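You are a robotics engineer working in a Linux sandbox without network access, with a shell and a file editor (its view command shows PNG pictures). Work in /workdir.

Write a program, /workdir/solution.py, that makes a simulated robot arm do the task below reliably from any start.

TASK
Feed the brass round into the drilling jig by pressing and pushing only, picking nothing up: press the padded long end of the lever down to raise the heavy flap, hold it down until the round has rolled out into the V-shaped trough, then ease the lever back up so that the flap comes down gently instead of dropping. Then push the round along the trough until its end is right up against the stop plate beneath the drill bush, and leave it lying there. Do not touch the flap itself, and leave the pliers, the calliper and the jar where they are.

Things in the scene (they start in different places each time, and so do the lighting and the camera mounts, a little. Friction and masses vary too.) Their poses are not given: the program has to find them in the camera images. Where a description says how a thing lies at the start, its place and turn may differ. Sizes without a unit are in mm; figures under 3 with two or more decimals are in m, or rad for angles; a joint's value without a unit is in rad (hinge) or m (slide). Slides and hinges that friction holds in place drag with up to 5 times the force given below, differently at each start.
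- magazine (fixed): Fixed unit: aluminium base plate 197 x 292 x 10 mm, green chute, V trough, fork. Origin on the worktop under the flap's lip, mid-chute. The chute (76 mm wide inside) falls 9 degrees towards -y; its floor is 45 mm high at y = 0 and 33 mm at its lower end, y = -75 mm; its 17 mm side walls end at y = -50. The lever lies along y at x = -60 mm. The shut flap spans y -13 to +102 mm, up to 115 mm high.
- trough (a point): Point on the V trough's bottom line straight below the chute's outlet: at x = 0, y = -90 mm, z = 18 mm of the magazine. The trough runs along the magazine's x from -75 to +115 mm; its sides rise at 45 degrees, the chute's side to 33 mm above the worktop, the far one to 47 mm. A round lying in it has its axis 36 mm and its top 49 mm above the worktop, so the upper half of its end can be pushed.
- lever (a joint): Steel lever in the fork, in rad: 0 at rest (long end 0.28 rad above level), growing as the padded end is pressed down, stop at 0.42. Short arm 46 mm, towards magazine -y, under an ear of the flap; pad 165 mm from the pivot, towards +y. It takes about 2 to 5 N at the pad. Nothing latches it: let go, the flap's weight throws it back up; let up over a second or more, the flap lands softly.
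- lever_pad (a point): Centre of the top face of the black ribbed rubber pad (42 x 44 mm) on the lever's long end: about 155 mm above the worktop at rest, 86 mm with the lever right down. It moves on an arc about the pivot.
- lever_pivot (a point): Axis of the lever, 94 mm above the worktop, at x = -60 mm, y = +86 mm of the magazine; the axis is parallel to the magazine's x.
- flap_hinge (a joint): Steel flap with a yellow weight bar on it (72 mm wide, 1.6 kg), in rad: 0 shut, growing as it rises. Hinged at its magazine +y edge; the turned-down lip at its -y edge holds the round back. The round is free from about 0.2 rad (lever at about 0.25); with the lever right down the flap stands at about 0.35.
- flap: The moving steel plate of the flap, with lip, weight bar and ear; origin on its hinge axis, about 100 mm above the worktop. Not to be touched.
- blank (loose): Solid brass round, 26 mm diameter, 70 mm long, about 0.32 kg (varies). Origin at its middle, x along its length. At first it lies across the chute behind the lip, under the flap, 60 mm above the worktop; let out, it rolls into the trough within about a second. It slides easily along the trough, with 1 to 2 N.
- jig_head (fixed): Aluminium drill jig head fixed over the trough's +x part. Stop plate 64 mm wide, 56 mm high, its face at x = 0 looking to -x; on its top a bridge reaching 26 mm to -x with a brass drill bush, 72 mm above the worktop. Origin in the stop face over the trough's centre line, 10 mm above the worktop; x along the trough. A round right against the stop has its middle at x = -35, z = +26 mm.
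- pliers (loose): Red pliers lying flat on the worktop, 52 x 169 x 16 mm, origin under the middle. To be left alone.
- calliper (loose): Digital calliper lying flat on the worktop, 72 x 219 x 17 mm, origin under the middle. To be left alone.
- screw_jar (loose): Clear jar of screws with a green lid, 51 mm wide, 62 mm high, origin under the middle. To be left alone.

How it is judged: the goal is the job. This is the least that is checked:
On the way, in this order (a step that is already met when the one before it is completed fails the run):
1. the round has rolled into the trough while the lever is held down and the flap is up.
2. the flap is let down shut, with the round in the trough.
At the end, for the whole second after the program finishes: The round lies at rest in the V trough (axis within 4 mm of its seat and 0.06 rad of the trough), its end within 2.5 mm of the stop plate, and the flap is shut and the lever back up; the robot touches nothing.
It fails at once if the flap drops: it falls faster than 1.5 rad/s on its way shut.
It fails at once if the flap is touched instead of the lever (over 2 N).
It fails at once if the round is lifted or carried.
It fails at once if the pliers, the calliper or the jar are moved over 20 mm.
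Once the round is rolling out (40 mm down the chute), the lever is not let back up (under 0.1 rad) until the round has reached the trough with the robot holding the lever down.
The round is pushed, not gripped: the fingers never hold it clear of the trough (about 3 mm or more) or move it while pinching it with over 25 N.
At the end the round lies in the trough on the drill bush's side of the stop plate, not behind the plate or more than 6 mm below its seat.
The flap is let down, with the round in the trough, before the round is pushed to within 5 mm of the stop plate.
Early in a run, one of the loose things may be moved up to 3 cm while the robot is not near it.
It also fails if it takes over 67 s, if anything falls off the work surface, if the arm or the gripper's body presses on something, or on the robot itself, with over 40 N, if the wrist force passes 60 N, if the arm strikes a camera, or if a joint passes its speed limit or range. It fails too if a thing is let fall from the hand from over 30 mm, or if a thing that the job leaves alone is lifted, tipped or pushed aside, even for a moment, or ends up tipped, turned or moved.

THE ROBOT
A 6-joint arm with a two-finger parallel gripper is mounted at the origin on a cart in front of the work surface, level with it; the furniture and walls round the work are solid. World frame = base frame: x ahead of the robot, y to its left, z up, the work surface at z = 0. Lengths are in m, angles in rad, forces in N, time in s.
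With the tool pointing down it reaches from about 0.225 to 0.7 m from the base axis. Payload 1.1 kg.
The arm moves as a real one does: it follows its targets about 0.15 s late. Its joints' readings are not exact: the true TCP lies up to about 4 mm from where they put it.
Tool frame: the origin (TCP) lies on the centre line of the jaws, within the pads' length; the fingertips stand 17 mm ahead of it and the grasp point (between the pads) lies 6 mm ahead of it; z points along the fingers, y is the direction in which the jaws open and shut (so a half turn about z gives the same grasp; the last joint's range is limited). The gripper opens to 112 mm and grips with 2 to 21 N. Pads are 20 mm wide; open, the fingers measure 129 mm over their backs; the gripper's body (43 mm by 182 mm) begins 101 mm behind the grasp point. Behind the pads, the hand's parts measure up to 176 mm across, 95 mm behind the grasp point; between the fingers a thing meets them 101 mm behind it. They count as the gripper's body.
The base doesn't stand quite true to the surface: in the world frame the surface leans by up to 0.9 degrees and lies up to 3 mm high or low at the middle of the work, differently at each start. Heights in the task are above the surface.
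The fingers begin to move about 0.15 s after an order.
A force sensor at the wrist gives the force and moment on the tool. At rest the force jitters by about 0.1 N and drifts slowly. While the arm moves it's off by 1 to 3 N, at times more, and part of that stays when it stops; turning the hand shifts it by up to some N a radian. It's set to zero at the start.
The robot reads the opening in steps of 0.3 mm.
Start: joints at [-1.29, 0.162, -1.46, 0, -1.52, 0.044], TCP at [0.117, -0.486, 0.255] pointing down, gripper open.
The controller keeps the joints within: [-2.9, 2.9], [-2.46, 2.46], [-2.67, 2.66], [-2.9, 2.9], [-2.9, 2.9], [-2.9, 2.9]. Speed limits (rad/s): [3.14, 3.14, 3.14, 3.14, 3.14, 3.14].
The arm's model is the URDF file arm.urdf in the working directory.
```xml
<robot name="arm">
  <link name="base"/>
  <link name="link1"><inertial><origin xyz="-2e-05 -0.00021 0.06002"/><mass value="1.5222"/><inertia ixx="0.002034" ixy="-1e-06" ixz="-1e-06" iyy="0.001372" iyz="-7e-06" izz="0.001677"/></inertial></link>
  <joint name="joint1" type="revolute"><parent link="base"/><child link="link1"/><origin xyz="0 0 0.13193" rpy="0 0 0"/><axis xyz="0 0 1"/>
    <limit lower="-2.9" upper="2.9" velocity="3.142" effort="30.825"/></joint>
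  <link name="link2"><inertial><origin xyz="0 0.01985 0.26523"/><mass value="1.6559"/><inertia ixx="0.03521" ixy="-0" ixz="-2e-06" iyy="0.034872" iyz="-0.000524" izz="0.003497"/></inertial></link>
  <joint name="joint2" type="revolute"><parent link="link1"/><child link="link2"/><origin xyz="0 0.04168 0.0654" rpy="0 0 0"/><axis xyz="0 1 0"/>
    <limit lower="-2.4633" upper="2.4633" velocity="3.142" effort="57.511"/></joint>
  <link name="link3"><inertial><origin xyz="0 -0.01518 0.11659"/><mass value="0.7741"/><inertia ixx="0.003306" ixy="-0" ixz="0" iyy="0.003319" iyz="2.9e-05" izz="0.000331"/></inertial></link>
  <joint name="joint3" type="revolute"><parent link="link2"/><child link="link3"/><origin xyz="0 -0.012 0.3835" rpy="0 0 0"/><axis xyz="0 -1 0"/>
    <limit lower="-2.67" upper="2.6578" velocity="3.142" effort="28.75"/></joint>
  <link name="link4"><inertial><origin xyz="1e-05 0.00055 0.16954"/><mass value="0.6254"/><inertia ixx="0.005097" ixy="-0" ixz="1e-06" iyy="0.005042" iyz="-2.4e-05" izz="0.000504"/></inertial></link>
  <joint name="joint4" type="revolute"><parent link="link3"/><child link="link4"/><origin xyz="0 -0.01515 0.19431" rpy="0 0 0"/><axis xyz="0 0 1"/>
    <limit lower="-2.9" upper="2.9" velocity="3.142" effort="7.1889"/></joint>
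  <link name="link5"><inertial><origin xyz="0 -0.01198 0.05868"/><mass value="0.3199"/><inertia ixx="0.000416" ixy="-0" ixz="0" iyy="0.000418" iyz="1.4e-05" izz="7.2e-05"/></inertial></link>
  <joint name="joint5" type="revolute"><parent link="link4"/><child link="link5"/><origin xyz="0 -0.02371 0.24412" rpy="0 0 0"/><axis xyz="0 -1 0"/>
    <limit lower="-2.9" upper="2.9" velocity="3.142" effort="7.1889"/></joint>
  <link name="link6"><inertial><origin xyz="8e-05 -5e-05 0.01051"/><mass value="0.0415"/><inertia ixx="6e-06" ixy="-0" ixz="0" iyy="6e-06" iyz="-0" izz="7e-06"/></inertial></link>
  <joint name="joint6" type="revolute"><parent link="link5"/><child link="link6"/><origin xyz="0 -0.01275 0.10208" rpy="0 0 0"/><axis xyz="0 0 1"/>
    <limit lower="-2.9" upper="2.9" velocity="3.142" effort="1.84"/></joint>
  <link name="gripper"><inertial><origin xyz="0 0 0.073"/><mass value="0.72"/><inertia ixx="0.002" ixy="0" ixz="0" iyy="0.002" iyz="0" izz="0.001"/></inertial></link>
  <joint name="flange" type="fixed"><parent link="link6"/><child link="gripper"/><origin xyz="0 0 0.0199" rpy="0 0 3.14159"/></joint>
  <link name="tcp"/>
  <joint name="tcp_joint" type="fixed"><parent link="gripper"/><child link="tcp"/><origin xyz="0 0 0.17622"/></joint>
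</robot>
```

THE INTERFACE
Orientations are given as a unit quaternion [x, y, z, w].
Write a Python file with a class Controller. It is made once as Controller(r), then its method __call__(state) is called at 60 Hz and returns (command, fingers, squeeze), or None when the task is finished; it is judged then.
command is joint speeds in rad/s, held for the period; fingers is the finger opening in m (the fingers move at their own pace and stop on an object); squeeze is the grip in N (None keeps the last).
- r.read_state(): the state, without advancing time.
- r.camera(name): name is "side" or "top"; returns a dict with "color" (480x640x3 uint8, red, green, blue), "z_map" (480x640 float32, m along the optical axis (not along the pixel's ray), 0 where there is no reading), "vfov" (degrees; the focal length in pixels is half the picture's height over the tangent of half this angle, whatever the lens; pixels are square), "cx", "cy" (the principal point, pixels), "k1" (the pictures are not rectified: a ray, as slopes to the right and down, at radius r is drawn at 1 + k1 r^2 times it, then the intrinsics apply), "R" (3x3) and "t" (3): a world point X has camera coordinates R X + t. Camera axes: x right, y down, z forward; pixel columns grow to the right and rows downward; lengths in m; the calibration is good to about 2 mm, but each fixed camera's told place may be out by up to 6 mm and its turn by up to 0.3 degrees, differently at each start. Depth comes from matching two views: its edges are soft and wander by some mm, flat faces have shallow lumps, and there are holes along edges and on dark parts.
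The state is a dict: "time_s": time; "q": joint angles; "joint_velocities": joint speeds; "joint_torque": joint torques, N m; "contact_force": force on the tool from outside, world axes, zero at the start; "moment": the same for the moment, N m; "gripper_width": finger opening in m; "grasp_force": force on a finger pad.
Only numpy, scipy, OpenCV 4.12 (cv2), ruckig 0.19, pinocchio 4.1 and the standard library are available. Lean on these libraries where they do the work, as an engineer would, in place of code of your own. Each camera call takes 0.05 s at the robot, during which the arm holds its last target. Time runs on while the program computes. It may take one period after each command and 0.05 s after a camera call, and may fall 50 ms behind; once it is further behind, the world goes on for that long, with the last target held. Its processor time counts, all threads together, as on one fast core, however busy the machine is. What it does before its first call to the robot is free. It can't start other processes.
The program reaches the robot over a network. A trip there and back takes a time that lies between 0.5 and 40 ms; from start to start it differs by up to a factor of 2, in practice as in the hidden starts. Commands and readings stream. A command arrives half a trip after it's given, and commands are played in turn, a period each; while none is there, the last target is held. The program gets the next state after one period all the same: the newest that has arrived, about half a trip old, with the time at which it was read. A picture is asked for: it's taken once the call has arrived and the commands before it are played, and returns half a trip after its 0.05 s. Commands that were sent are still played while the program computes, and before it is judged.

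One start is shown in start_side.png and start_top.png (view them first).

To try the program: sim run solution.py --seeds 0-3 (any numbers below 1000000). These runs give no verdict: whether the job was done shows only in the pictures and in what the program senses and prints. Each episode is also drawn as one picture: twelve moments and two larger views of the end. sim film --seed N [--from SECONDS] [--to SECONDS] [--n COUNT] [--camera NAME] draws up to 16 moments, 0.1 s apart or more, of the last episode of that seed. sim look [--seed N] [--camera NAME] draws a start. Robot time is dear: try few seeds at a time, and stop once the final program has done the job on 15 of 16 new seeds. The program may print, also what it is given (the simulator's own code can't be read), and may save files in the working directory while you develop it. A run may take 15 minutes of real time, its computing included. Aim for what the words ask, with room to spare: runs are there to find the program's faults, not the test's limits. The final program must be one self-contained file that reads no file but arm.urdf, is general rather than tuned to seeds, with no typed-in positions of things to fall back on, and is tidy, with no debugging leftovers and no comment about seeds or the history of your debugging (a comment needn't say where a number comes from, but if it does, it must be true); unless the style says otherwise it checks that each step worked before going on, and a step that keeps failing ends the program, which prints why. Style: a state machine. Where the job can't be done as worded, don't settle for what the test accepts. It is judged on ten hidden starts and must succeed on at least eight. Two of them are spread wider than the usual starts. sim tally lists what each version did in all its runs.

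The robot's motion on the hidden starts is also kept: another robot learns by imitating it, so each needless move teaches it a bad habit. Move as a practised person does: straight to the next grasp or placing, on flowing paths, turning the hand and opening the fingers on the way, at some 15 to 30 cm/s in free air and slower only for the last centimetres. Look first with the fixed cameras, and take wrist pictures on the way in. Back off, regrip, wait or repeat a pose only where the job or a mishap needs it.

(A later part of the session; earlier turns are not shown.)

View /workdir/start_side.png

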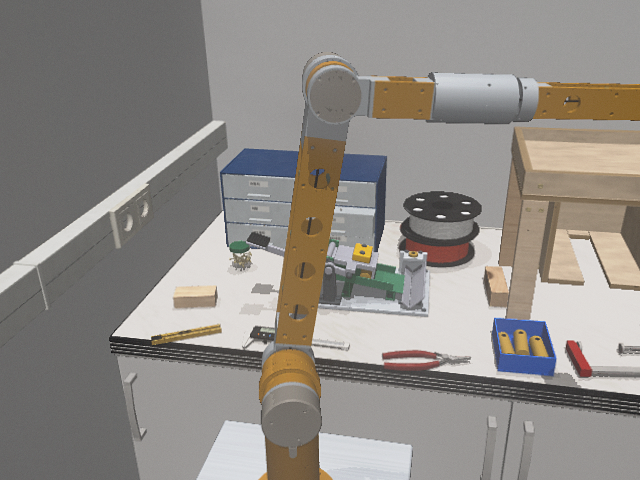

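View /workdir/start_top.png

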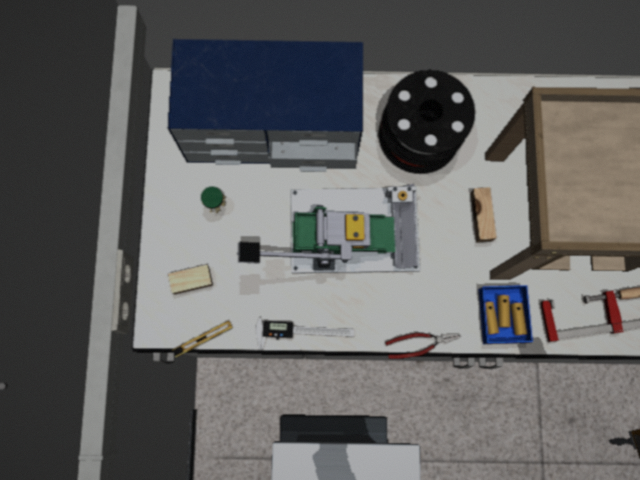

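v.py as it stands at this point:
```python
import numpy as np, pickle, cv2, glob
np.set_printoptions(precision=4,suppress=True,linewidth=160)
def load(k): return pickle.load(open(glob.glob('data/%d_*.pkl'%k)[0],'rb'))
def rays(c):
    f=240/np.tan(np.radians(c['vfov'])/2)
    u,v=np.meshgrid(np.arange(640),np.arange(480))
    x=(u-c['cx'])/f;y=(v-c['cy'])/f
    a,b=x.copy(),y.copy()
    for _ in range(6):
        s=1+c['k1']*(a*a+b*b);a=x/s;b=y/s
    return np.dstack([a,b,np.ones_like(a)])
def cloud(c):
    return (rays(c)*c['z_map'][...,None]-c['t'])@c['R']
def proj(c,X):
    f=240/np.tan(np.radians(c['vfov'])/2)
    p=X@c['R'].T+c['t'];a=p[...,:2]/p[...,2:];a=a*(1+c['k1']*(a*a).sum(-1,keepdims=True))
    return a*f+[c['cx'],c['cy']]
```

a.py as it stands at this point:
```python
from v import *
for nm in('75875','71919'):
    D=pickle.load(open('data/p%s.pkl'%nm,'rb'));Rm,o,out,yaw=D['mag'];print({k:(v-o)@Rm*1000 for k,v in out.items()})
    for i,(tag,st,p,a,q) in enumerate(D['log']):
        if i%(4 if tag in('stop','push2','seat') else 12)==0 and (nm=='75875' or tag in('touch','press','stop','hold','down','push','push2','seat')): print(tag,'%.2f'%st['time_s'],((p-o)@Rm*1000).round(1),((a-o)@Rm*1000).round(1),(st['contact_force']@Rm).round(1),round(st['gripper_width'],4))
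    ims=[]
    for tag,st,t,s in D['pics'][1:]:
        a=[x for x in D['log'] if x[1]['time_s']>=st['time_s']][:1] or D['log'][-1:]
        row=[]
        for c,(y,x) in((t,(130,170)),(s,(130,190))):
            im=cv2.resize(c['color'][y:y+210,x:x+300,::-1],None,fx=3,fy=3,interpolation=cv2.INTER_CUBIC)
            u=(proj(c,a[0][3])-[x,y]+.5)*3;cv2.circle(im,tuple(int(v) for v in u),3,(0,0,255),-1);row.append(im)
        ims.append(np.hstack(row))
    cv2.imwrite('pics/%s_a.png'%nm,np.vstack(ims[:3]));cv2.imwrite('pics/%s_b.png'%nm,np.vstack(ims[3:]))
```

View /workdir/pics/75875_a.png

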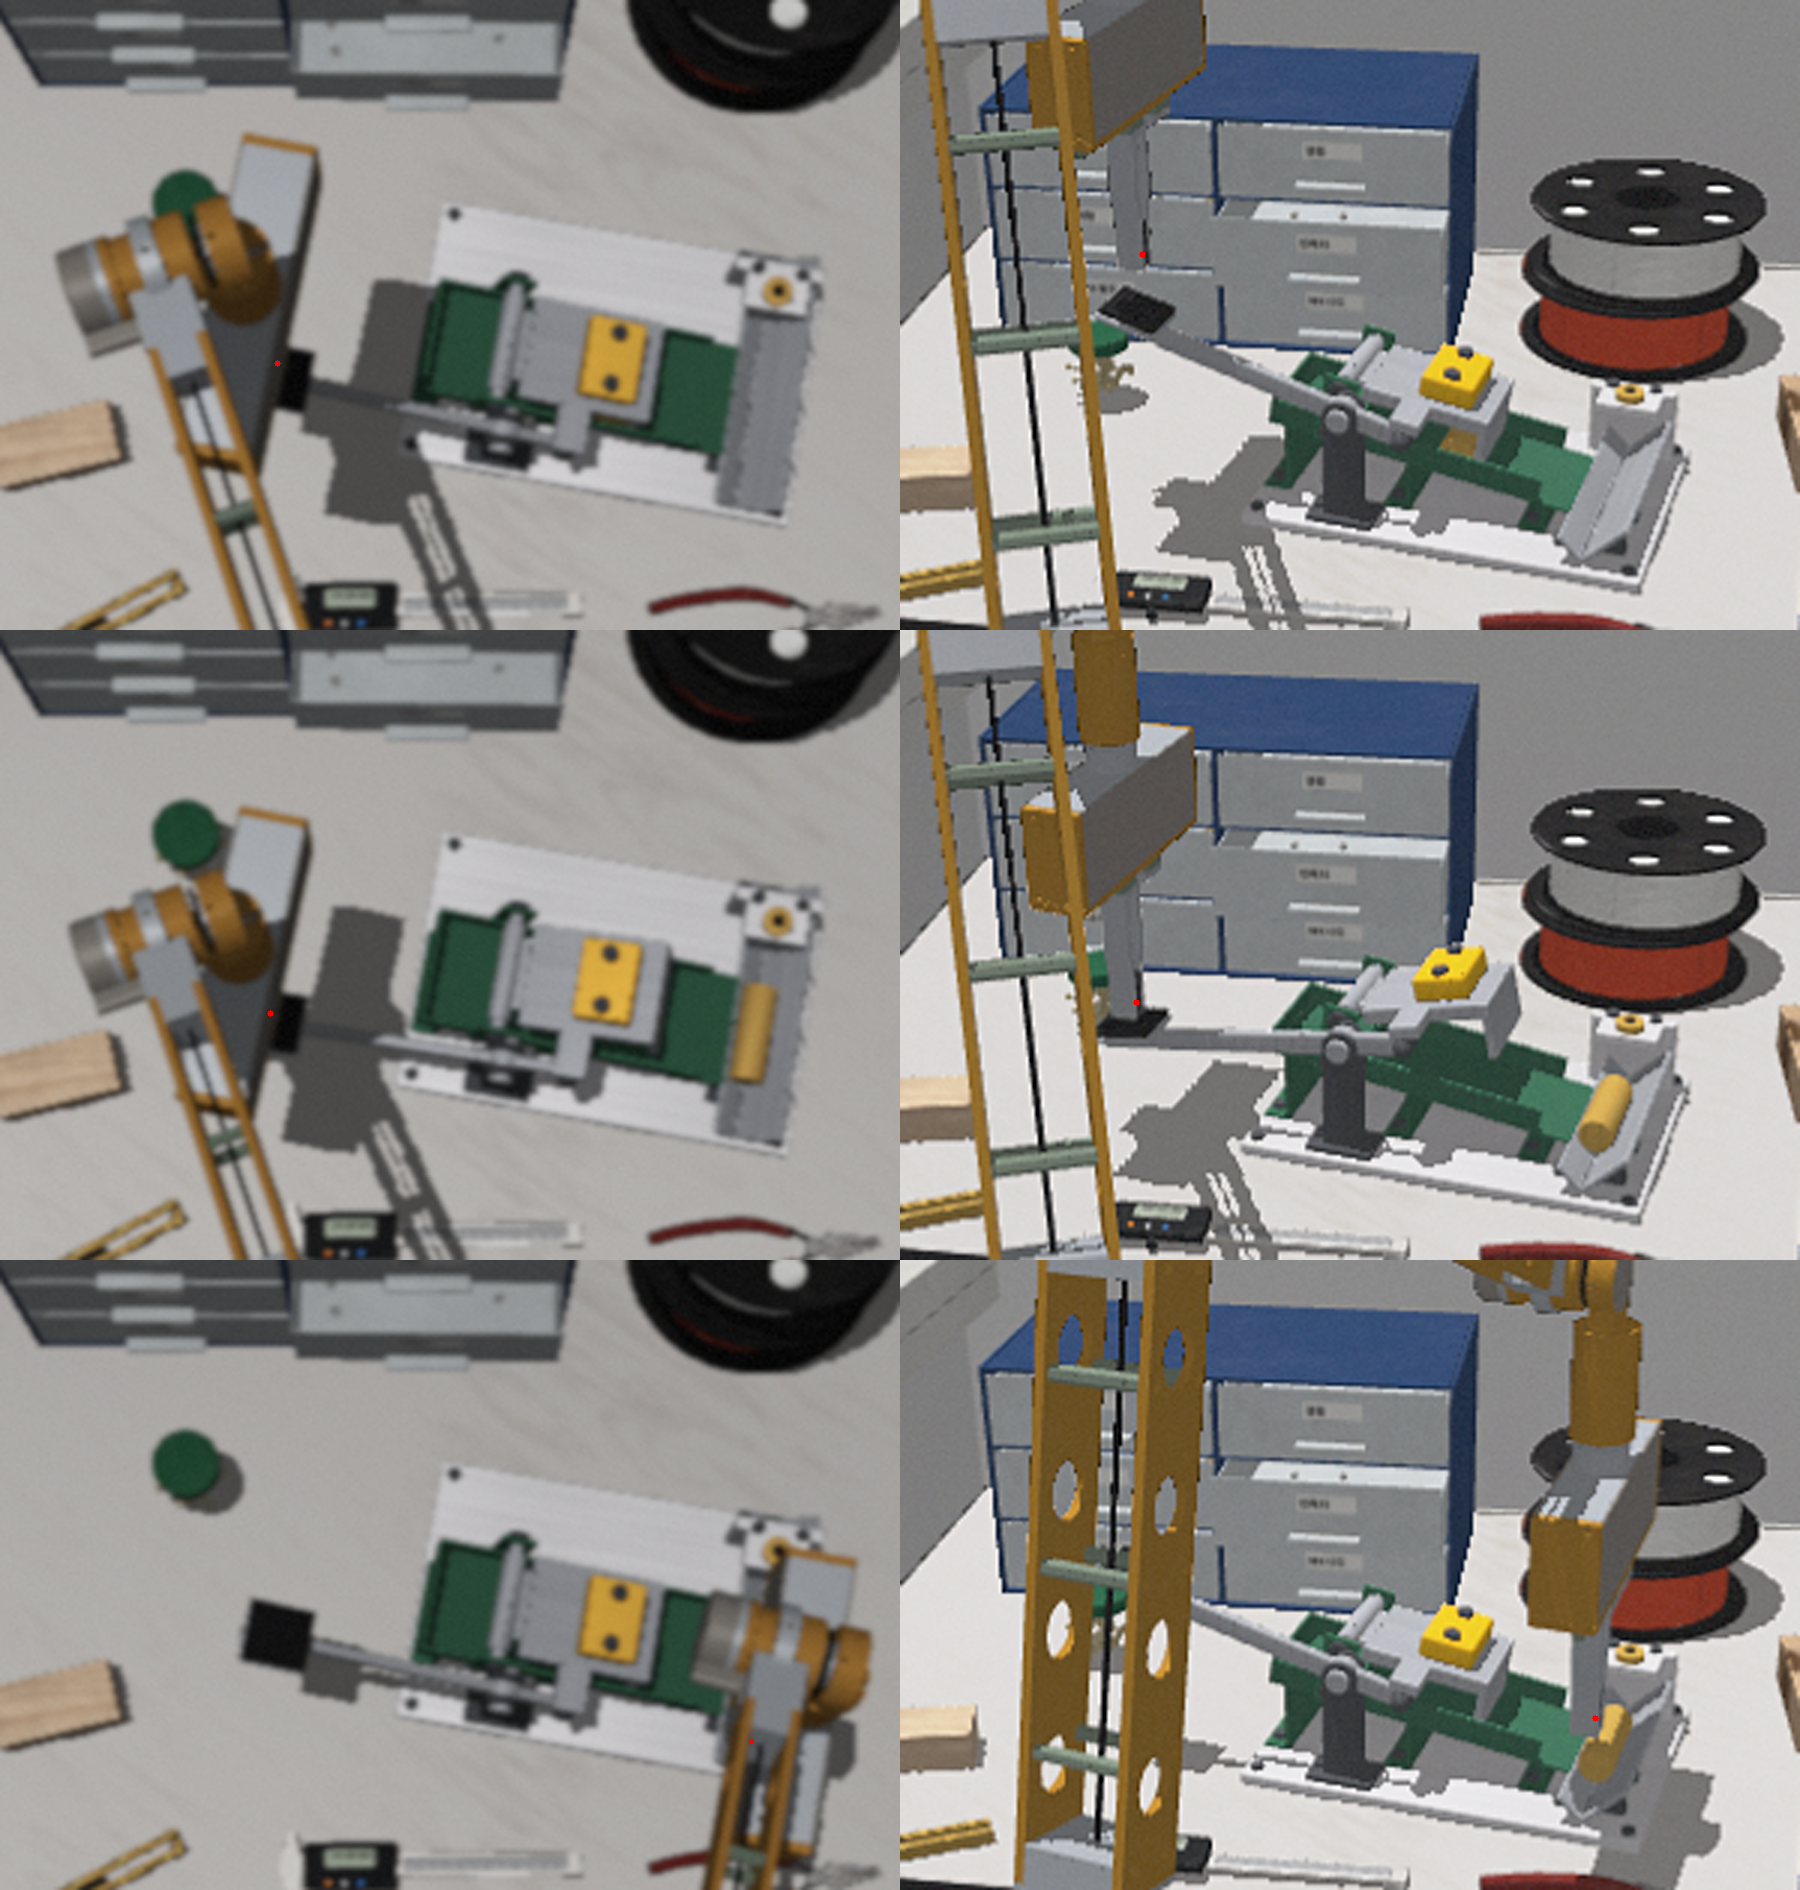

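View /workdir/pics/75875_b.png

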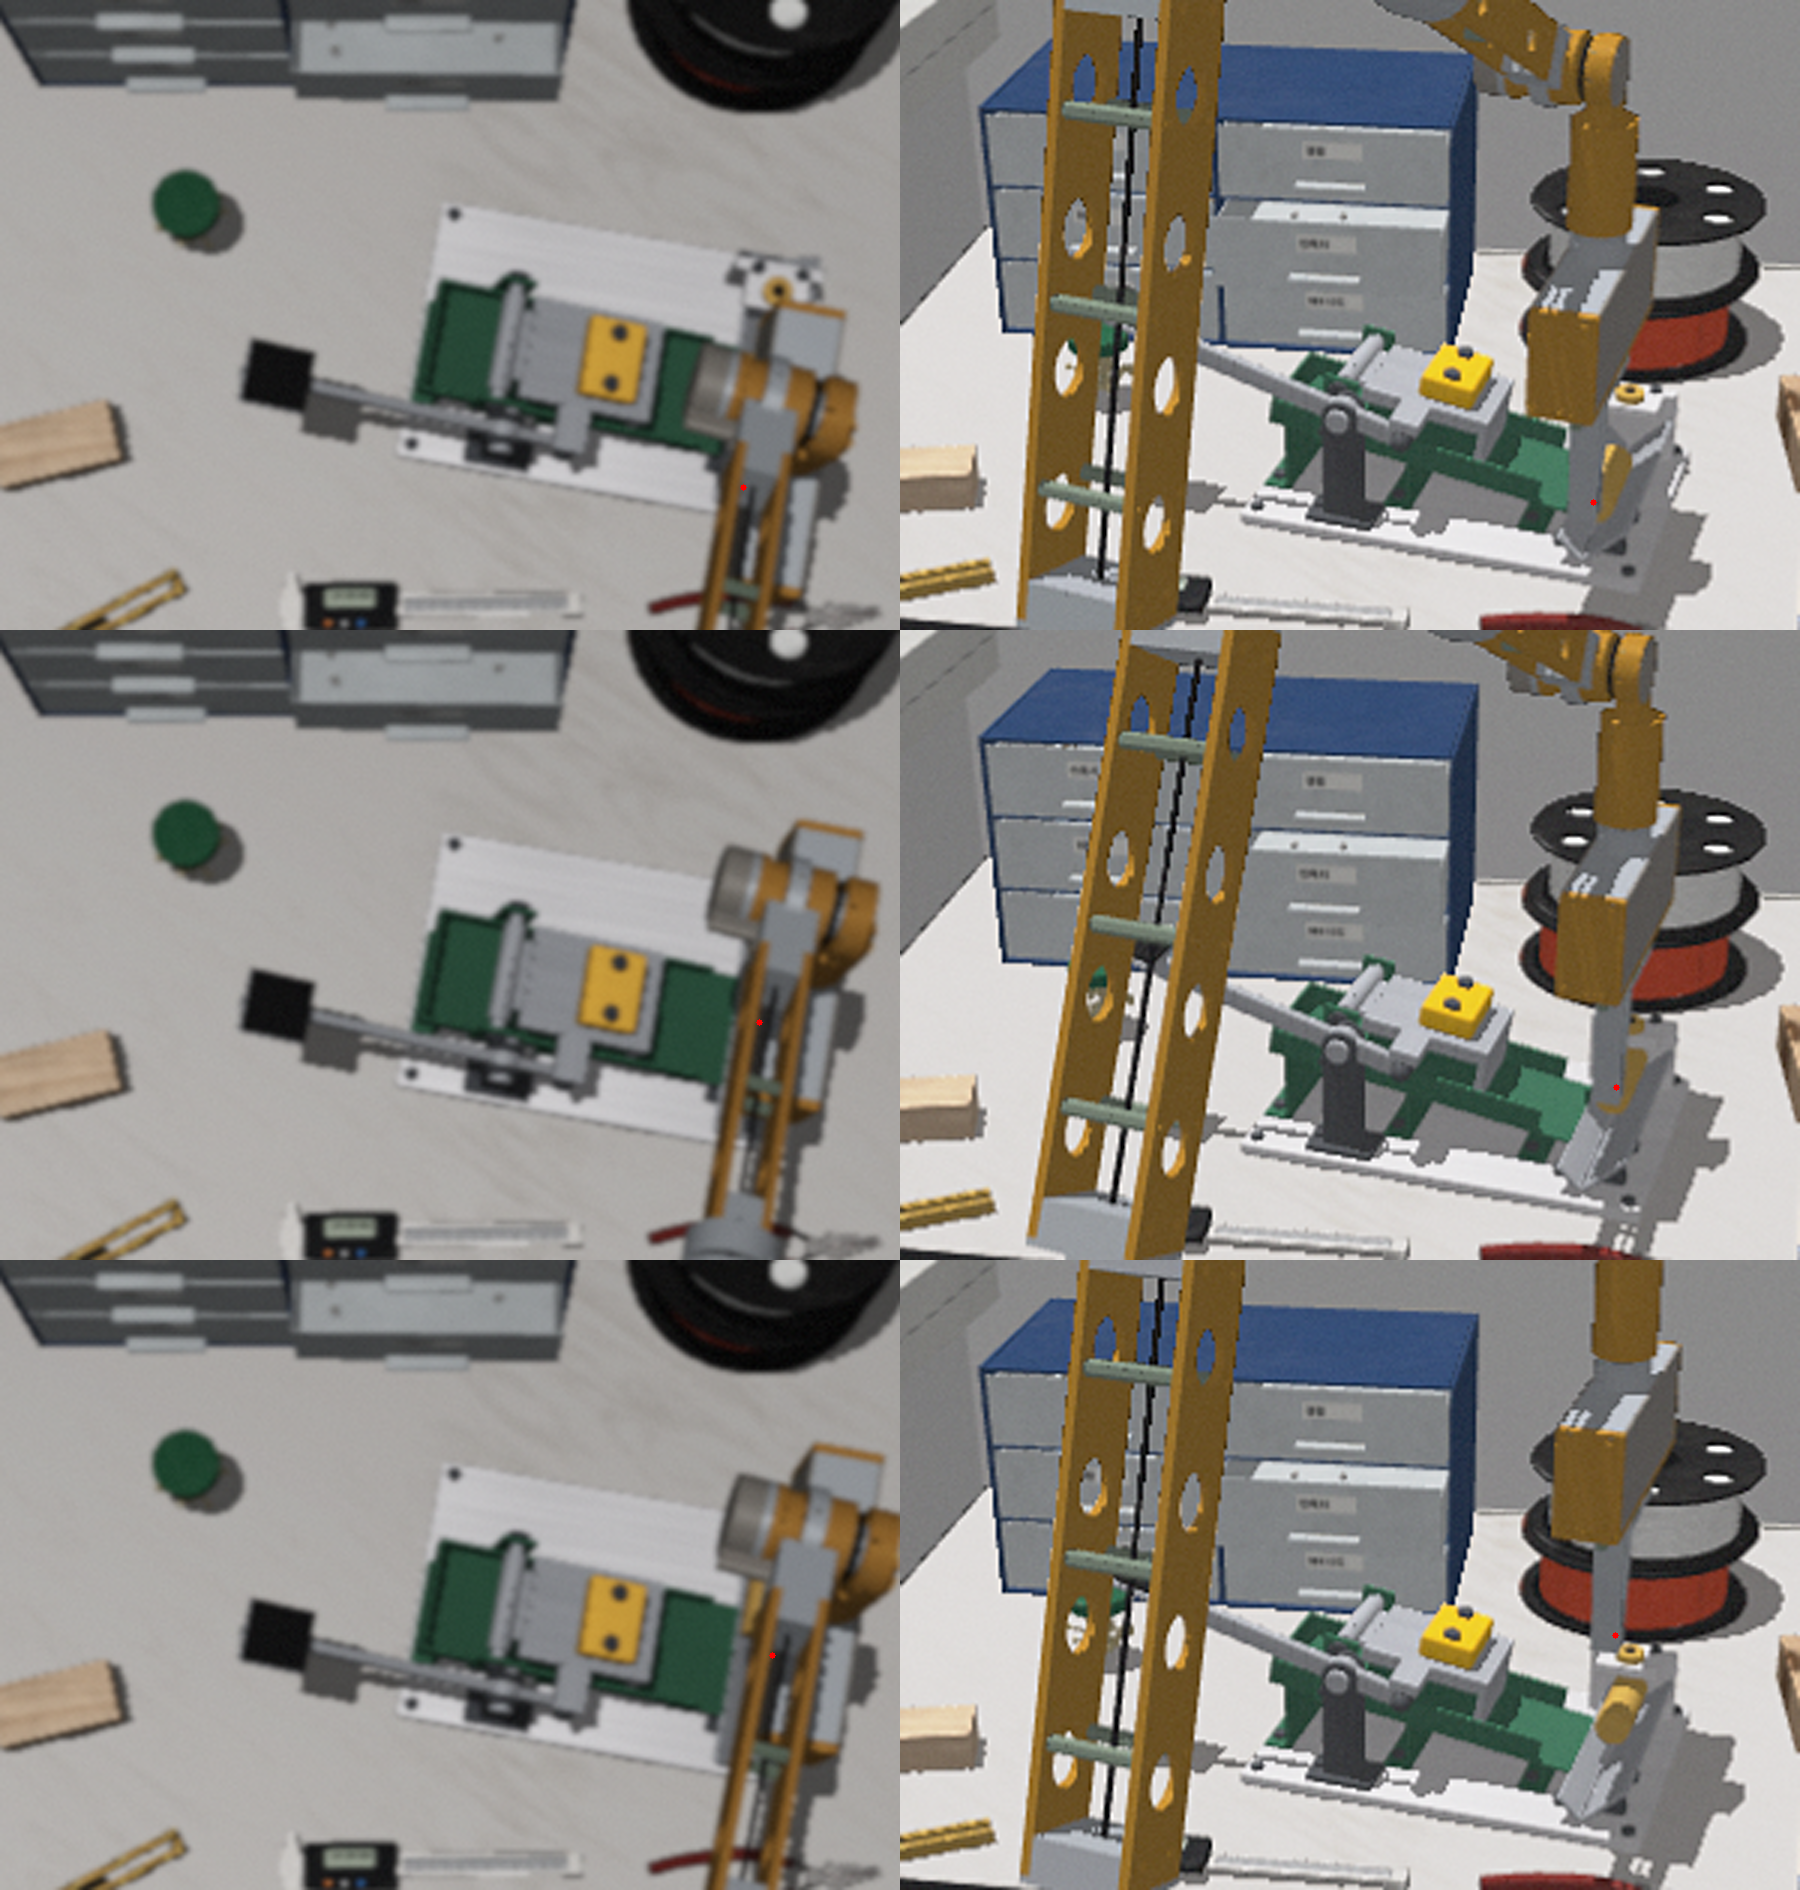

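```bash
cd /workdir; cat > a.py <<'E'
from v import *
import pinocchio as pin
m=pin.buildModelFromUrdf('arm.urdf');dd=m.createData();f=m.getFrameId('tcp')
rows=[]
for nm in('75875','71919'):
    D=pickle.load(open('data/p%s.pkl'%nm,'rb'));ims=[];hs=[]
    for tag,st,t,s in D['pics'][1:5]:
        pin.framesForwardKinematics(m,dd,st['q']);T=dd.oMf[f]
        P=(cloud(t)-T.translation)@T.rotation
        sg=np.sign(T.rotation[0,1])
        k=(abs(P[...,0])<.012)&(abs(P[...,1]*sg-.068)<.012)&(P[...,2]<-.1)&(P[...,2]>-.2)
        print(nm,tag,np.median(P[k][:,2]),k.sum(),sg)
        a,b=np.meshgrid(np.arange(-60,60,.25)/1e3,np.arange(130,30,-.25)/1e3)
        X=np.dstack([a*-sg*-1,b*sg,np.full_like(a,-.168)])@T.rotation.T+T.translation
        uv=proj(t,X).astype(np.float32)
        im=cv2.remap(t['color'][...,::-1],uv,None,cv2.INTER_CUBIC)
        cv2.rectangle(im,(240-86,156),(240+86,400),(0,0,255),1);ims.append(im)
        h=cv2.remap((-P[...,2]*(t['z_map']>0)).astype(np.float32),uv,None,0)
        hs.append(cv2.applyColorMap(np.clip((h-.1)/.15*255,0,255).astype(np.uint8),cv2.COLORMAP_TURBO))
    rows+=[np.hstack(ims),np.hstack(hs)]
cv2.imwrite('pics/a.png',np.vstack(rows))
E
python3 a.py; for s in 20 21 22 23 24 25 26 27 28 29 30 31 32 33 34 35; do sim look --seed $s --camera top >/dev/null; done; ls pics; python3 -c "
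import cv2,glob,numpy as np
I=[cv2.imread(glob.glob('pics/look_%d*'%s)[0])[60:380,110:590] for s in range(20,36)]
cv2.imwrite('pics/b.png',np.vstack([np.hstack(I[i:i+4]) for i in range(0,16,4)]))"
```

View /workdir/pics/a.png

View /workdir/pics/b.png

```text
75875 above -0.17409510369845071 200 -1.0
75875 hold -0.1768398737763532 165 -1.0
75875 hover -0.17374274894984948 134 -1.0
75875 in -0.17574948244220448 127 -1.0
71919 above -0.17578938761186017 179 -1.0
71919 hold -0.17316103587140713 167 -1.0
71919 hover -0.18079137479829574 67 -1.0
71919 in -0.1782738279335233 80 -1.0
71919_a.png
71919_b.png
75875_a.png
75875_b.png
a.png
b.png
c.png
film_13_0.png
film_13_3.png
look_1.png
look_10.png
look_11.png
look_12.png
look_13.png
look_14.png
look_15.png
look_16.png
look_17.png
look_18.png
look_19.png
look_2.png
look_20.png
look_21.png
look_22.png
look_3.png
look_4.png
look_5.png
look_6.png
look_7.png
look_8.png
look_9.png
Traceback (most recent call last):
  File "<string>", line 3, in <module>
    I=[cv2.imread(glob.glob('pics/look_%d*'%s)[0])[60:380,110:590] for s in range(20,36)]
                  ~~~~~~~~~~~~~~~~~~~~~~~~~~~~^^^
IndexError: list index out of range
```

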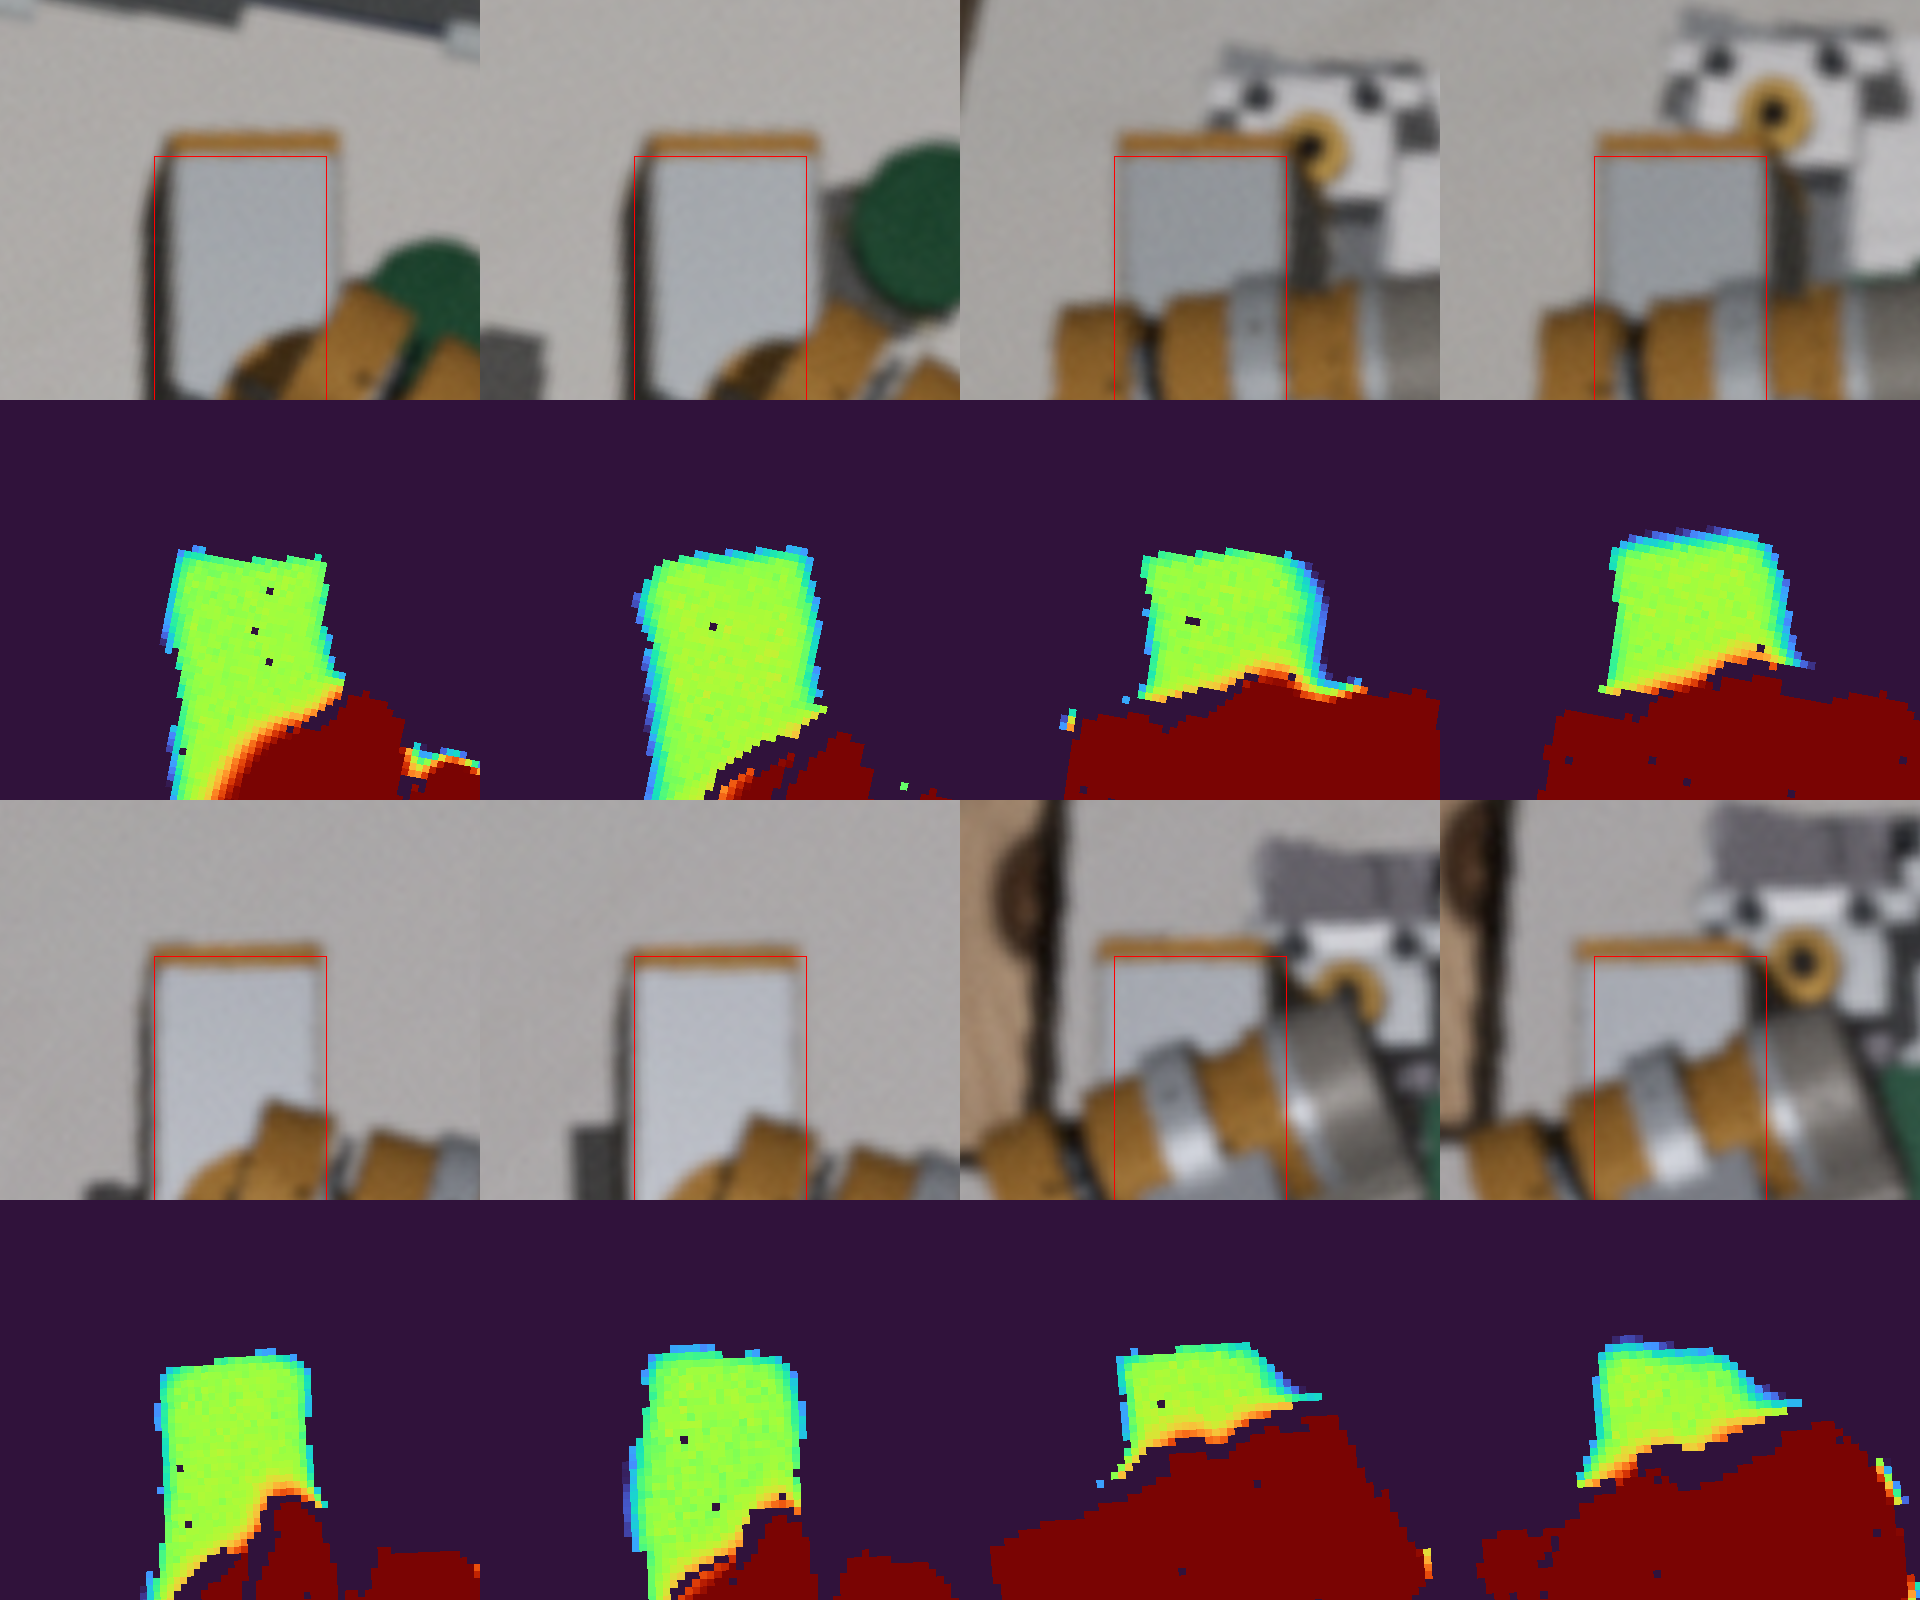

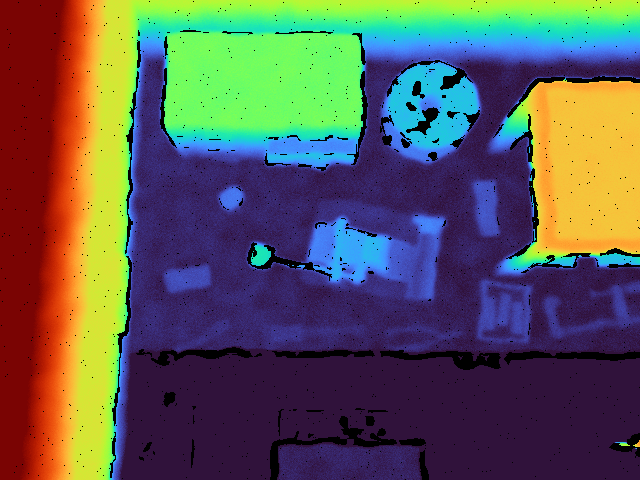

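```bash
cd /workdir; python3 -c "
import cv2,glob,numpy as np
I=[cv2.imread('pics/look_%d.png'%s)[60:380,110:590] for s in range(7,23)]
cv2.imwrite('pics/b.png',np.vstack([np.hstack(I[i:i+4]) for i in range(0,16,4)]))"
```

View /workdir/pics/b.png

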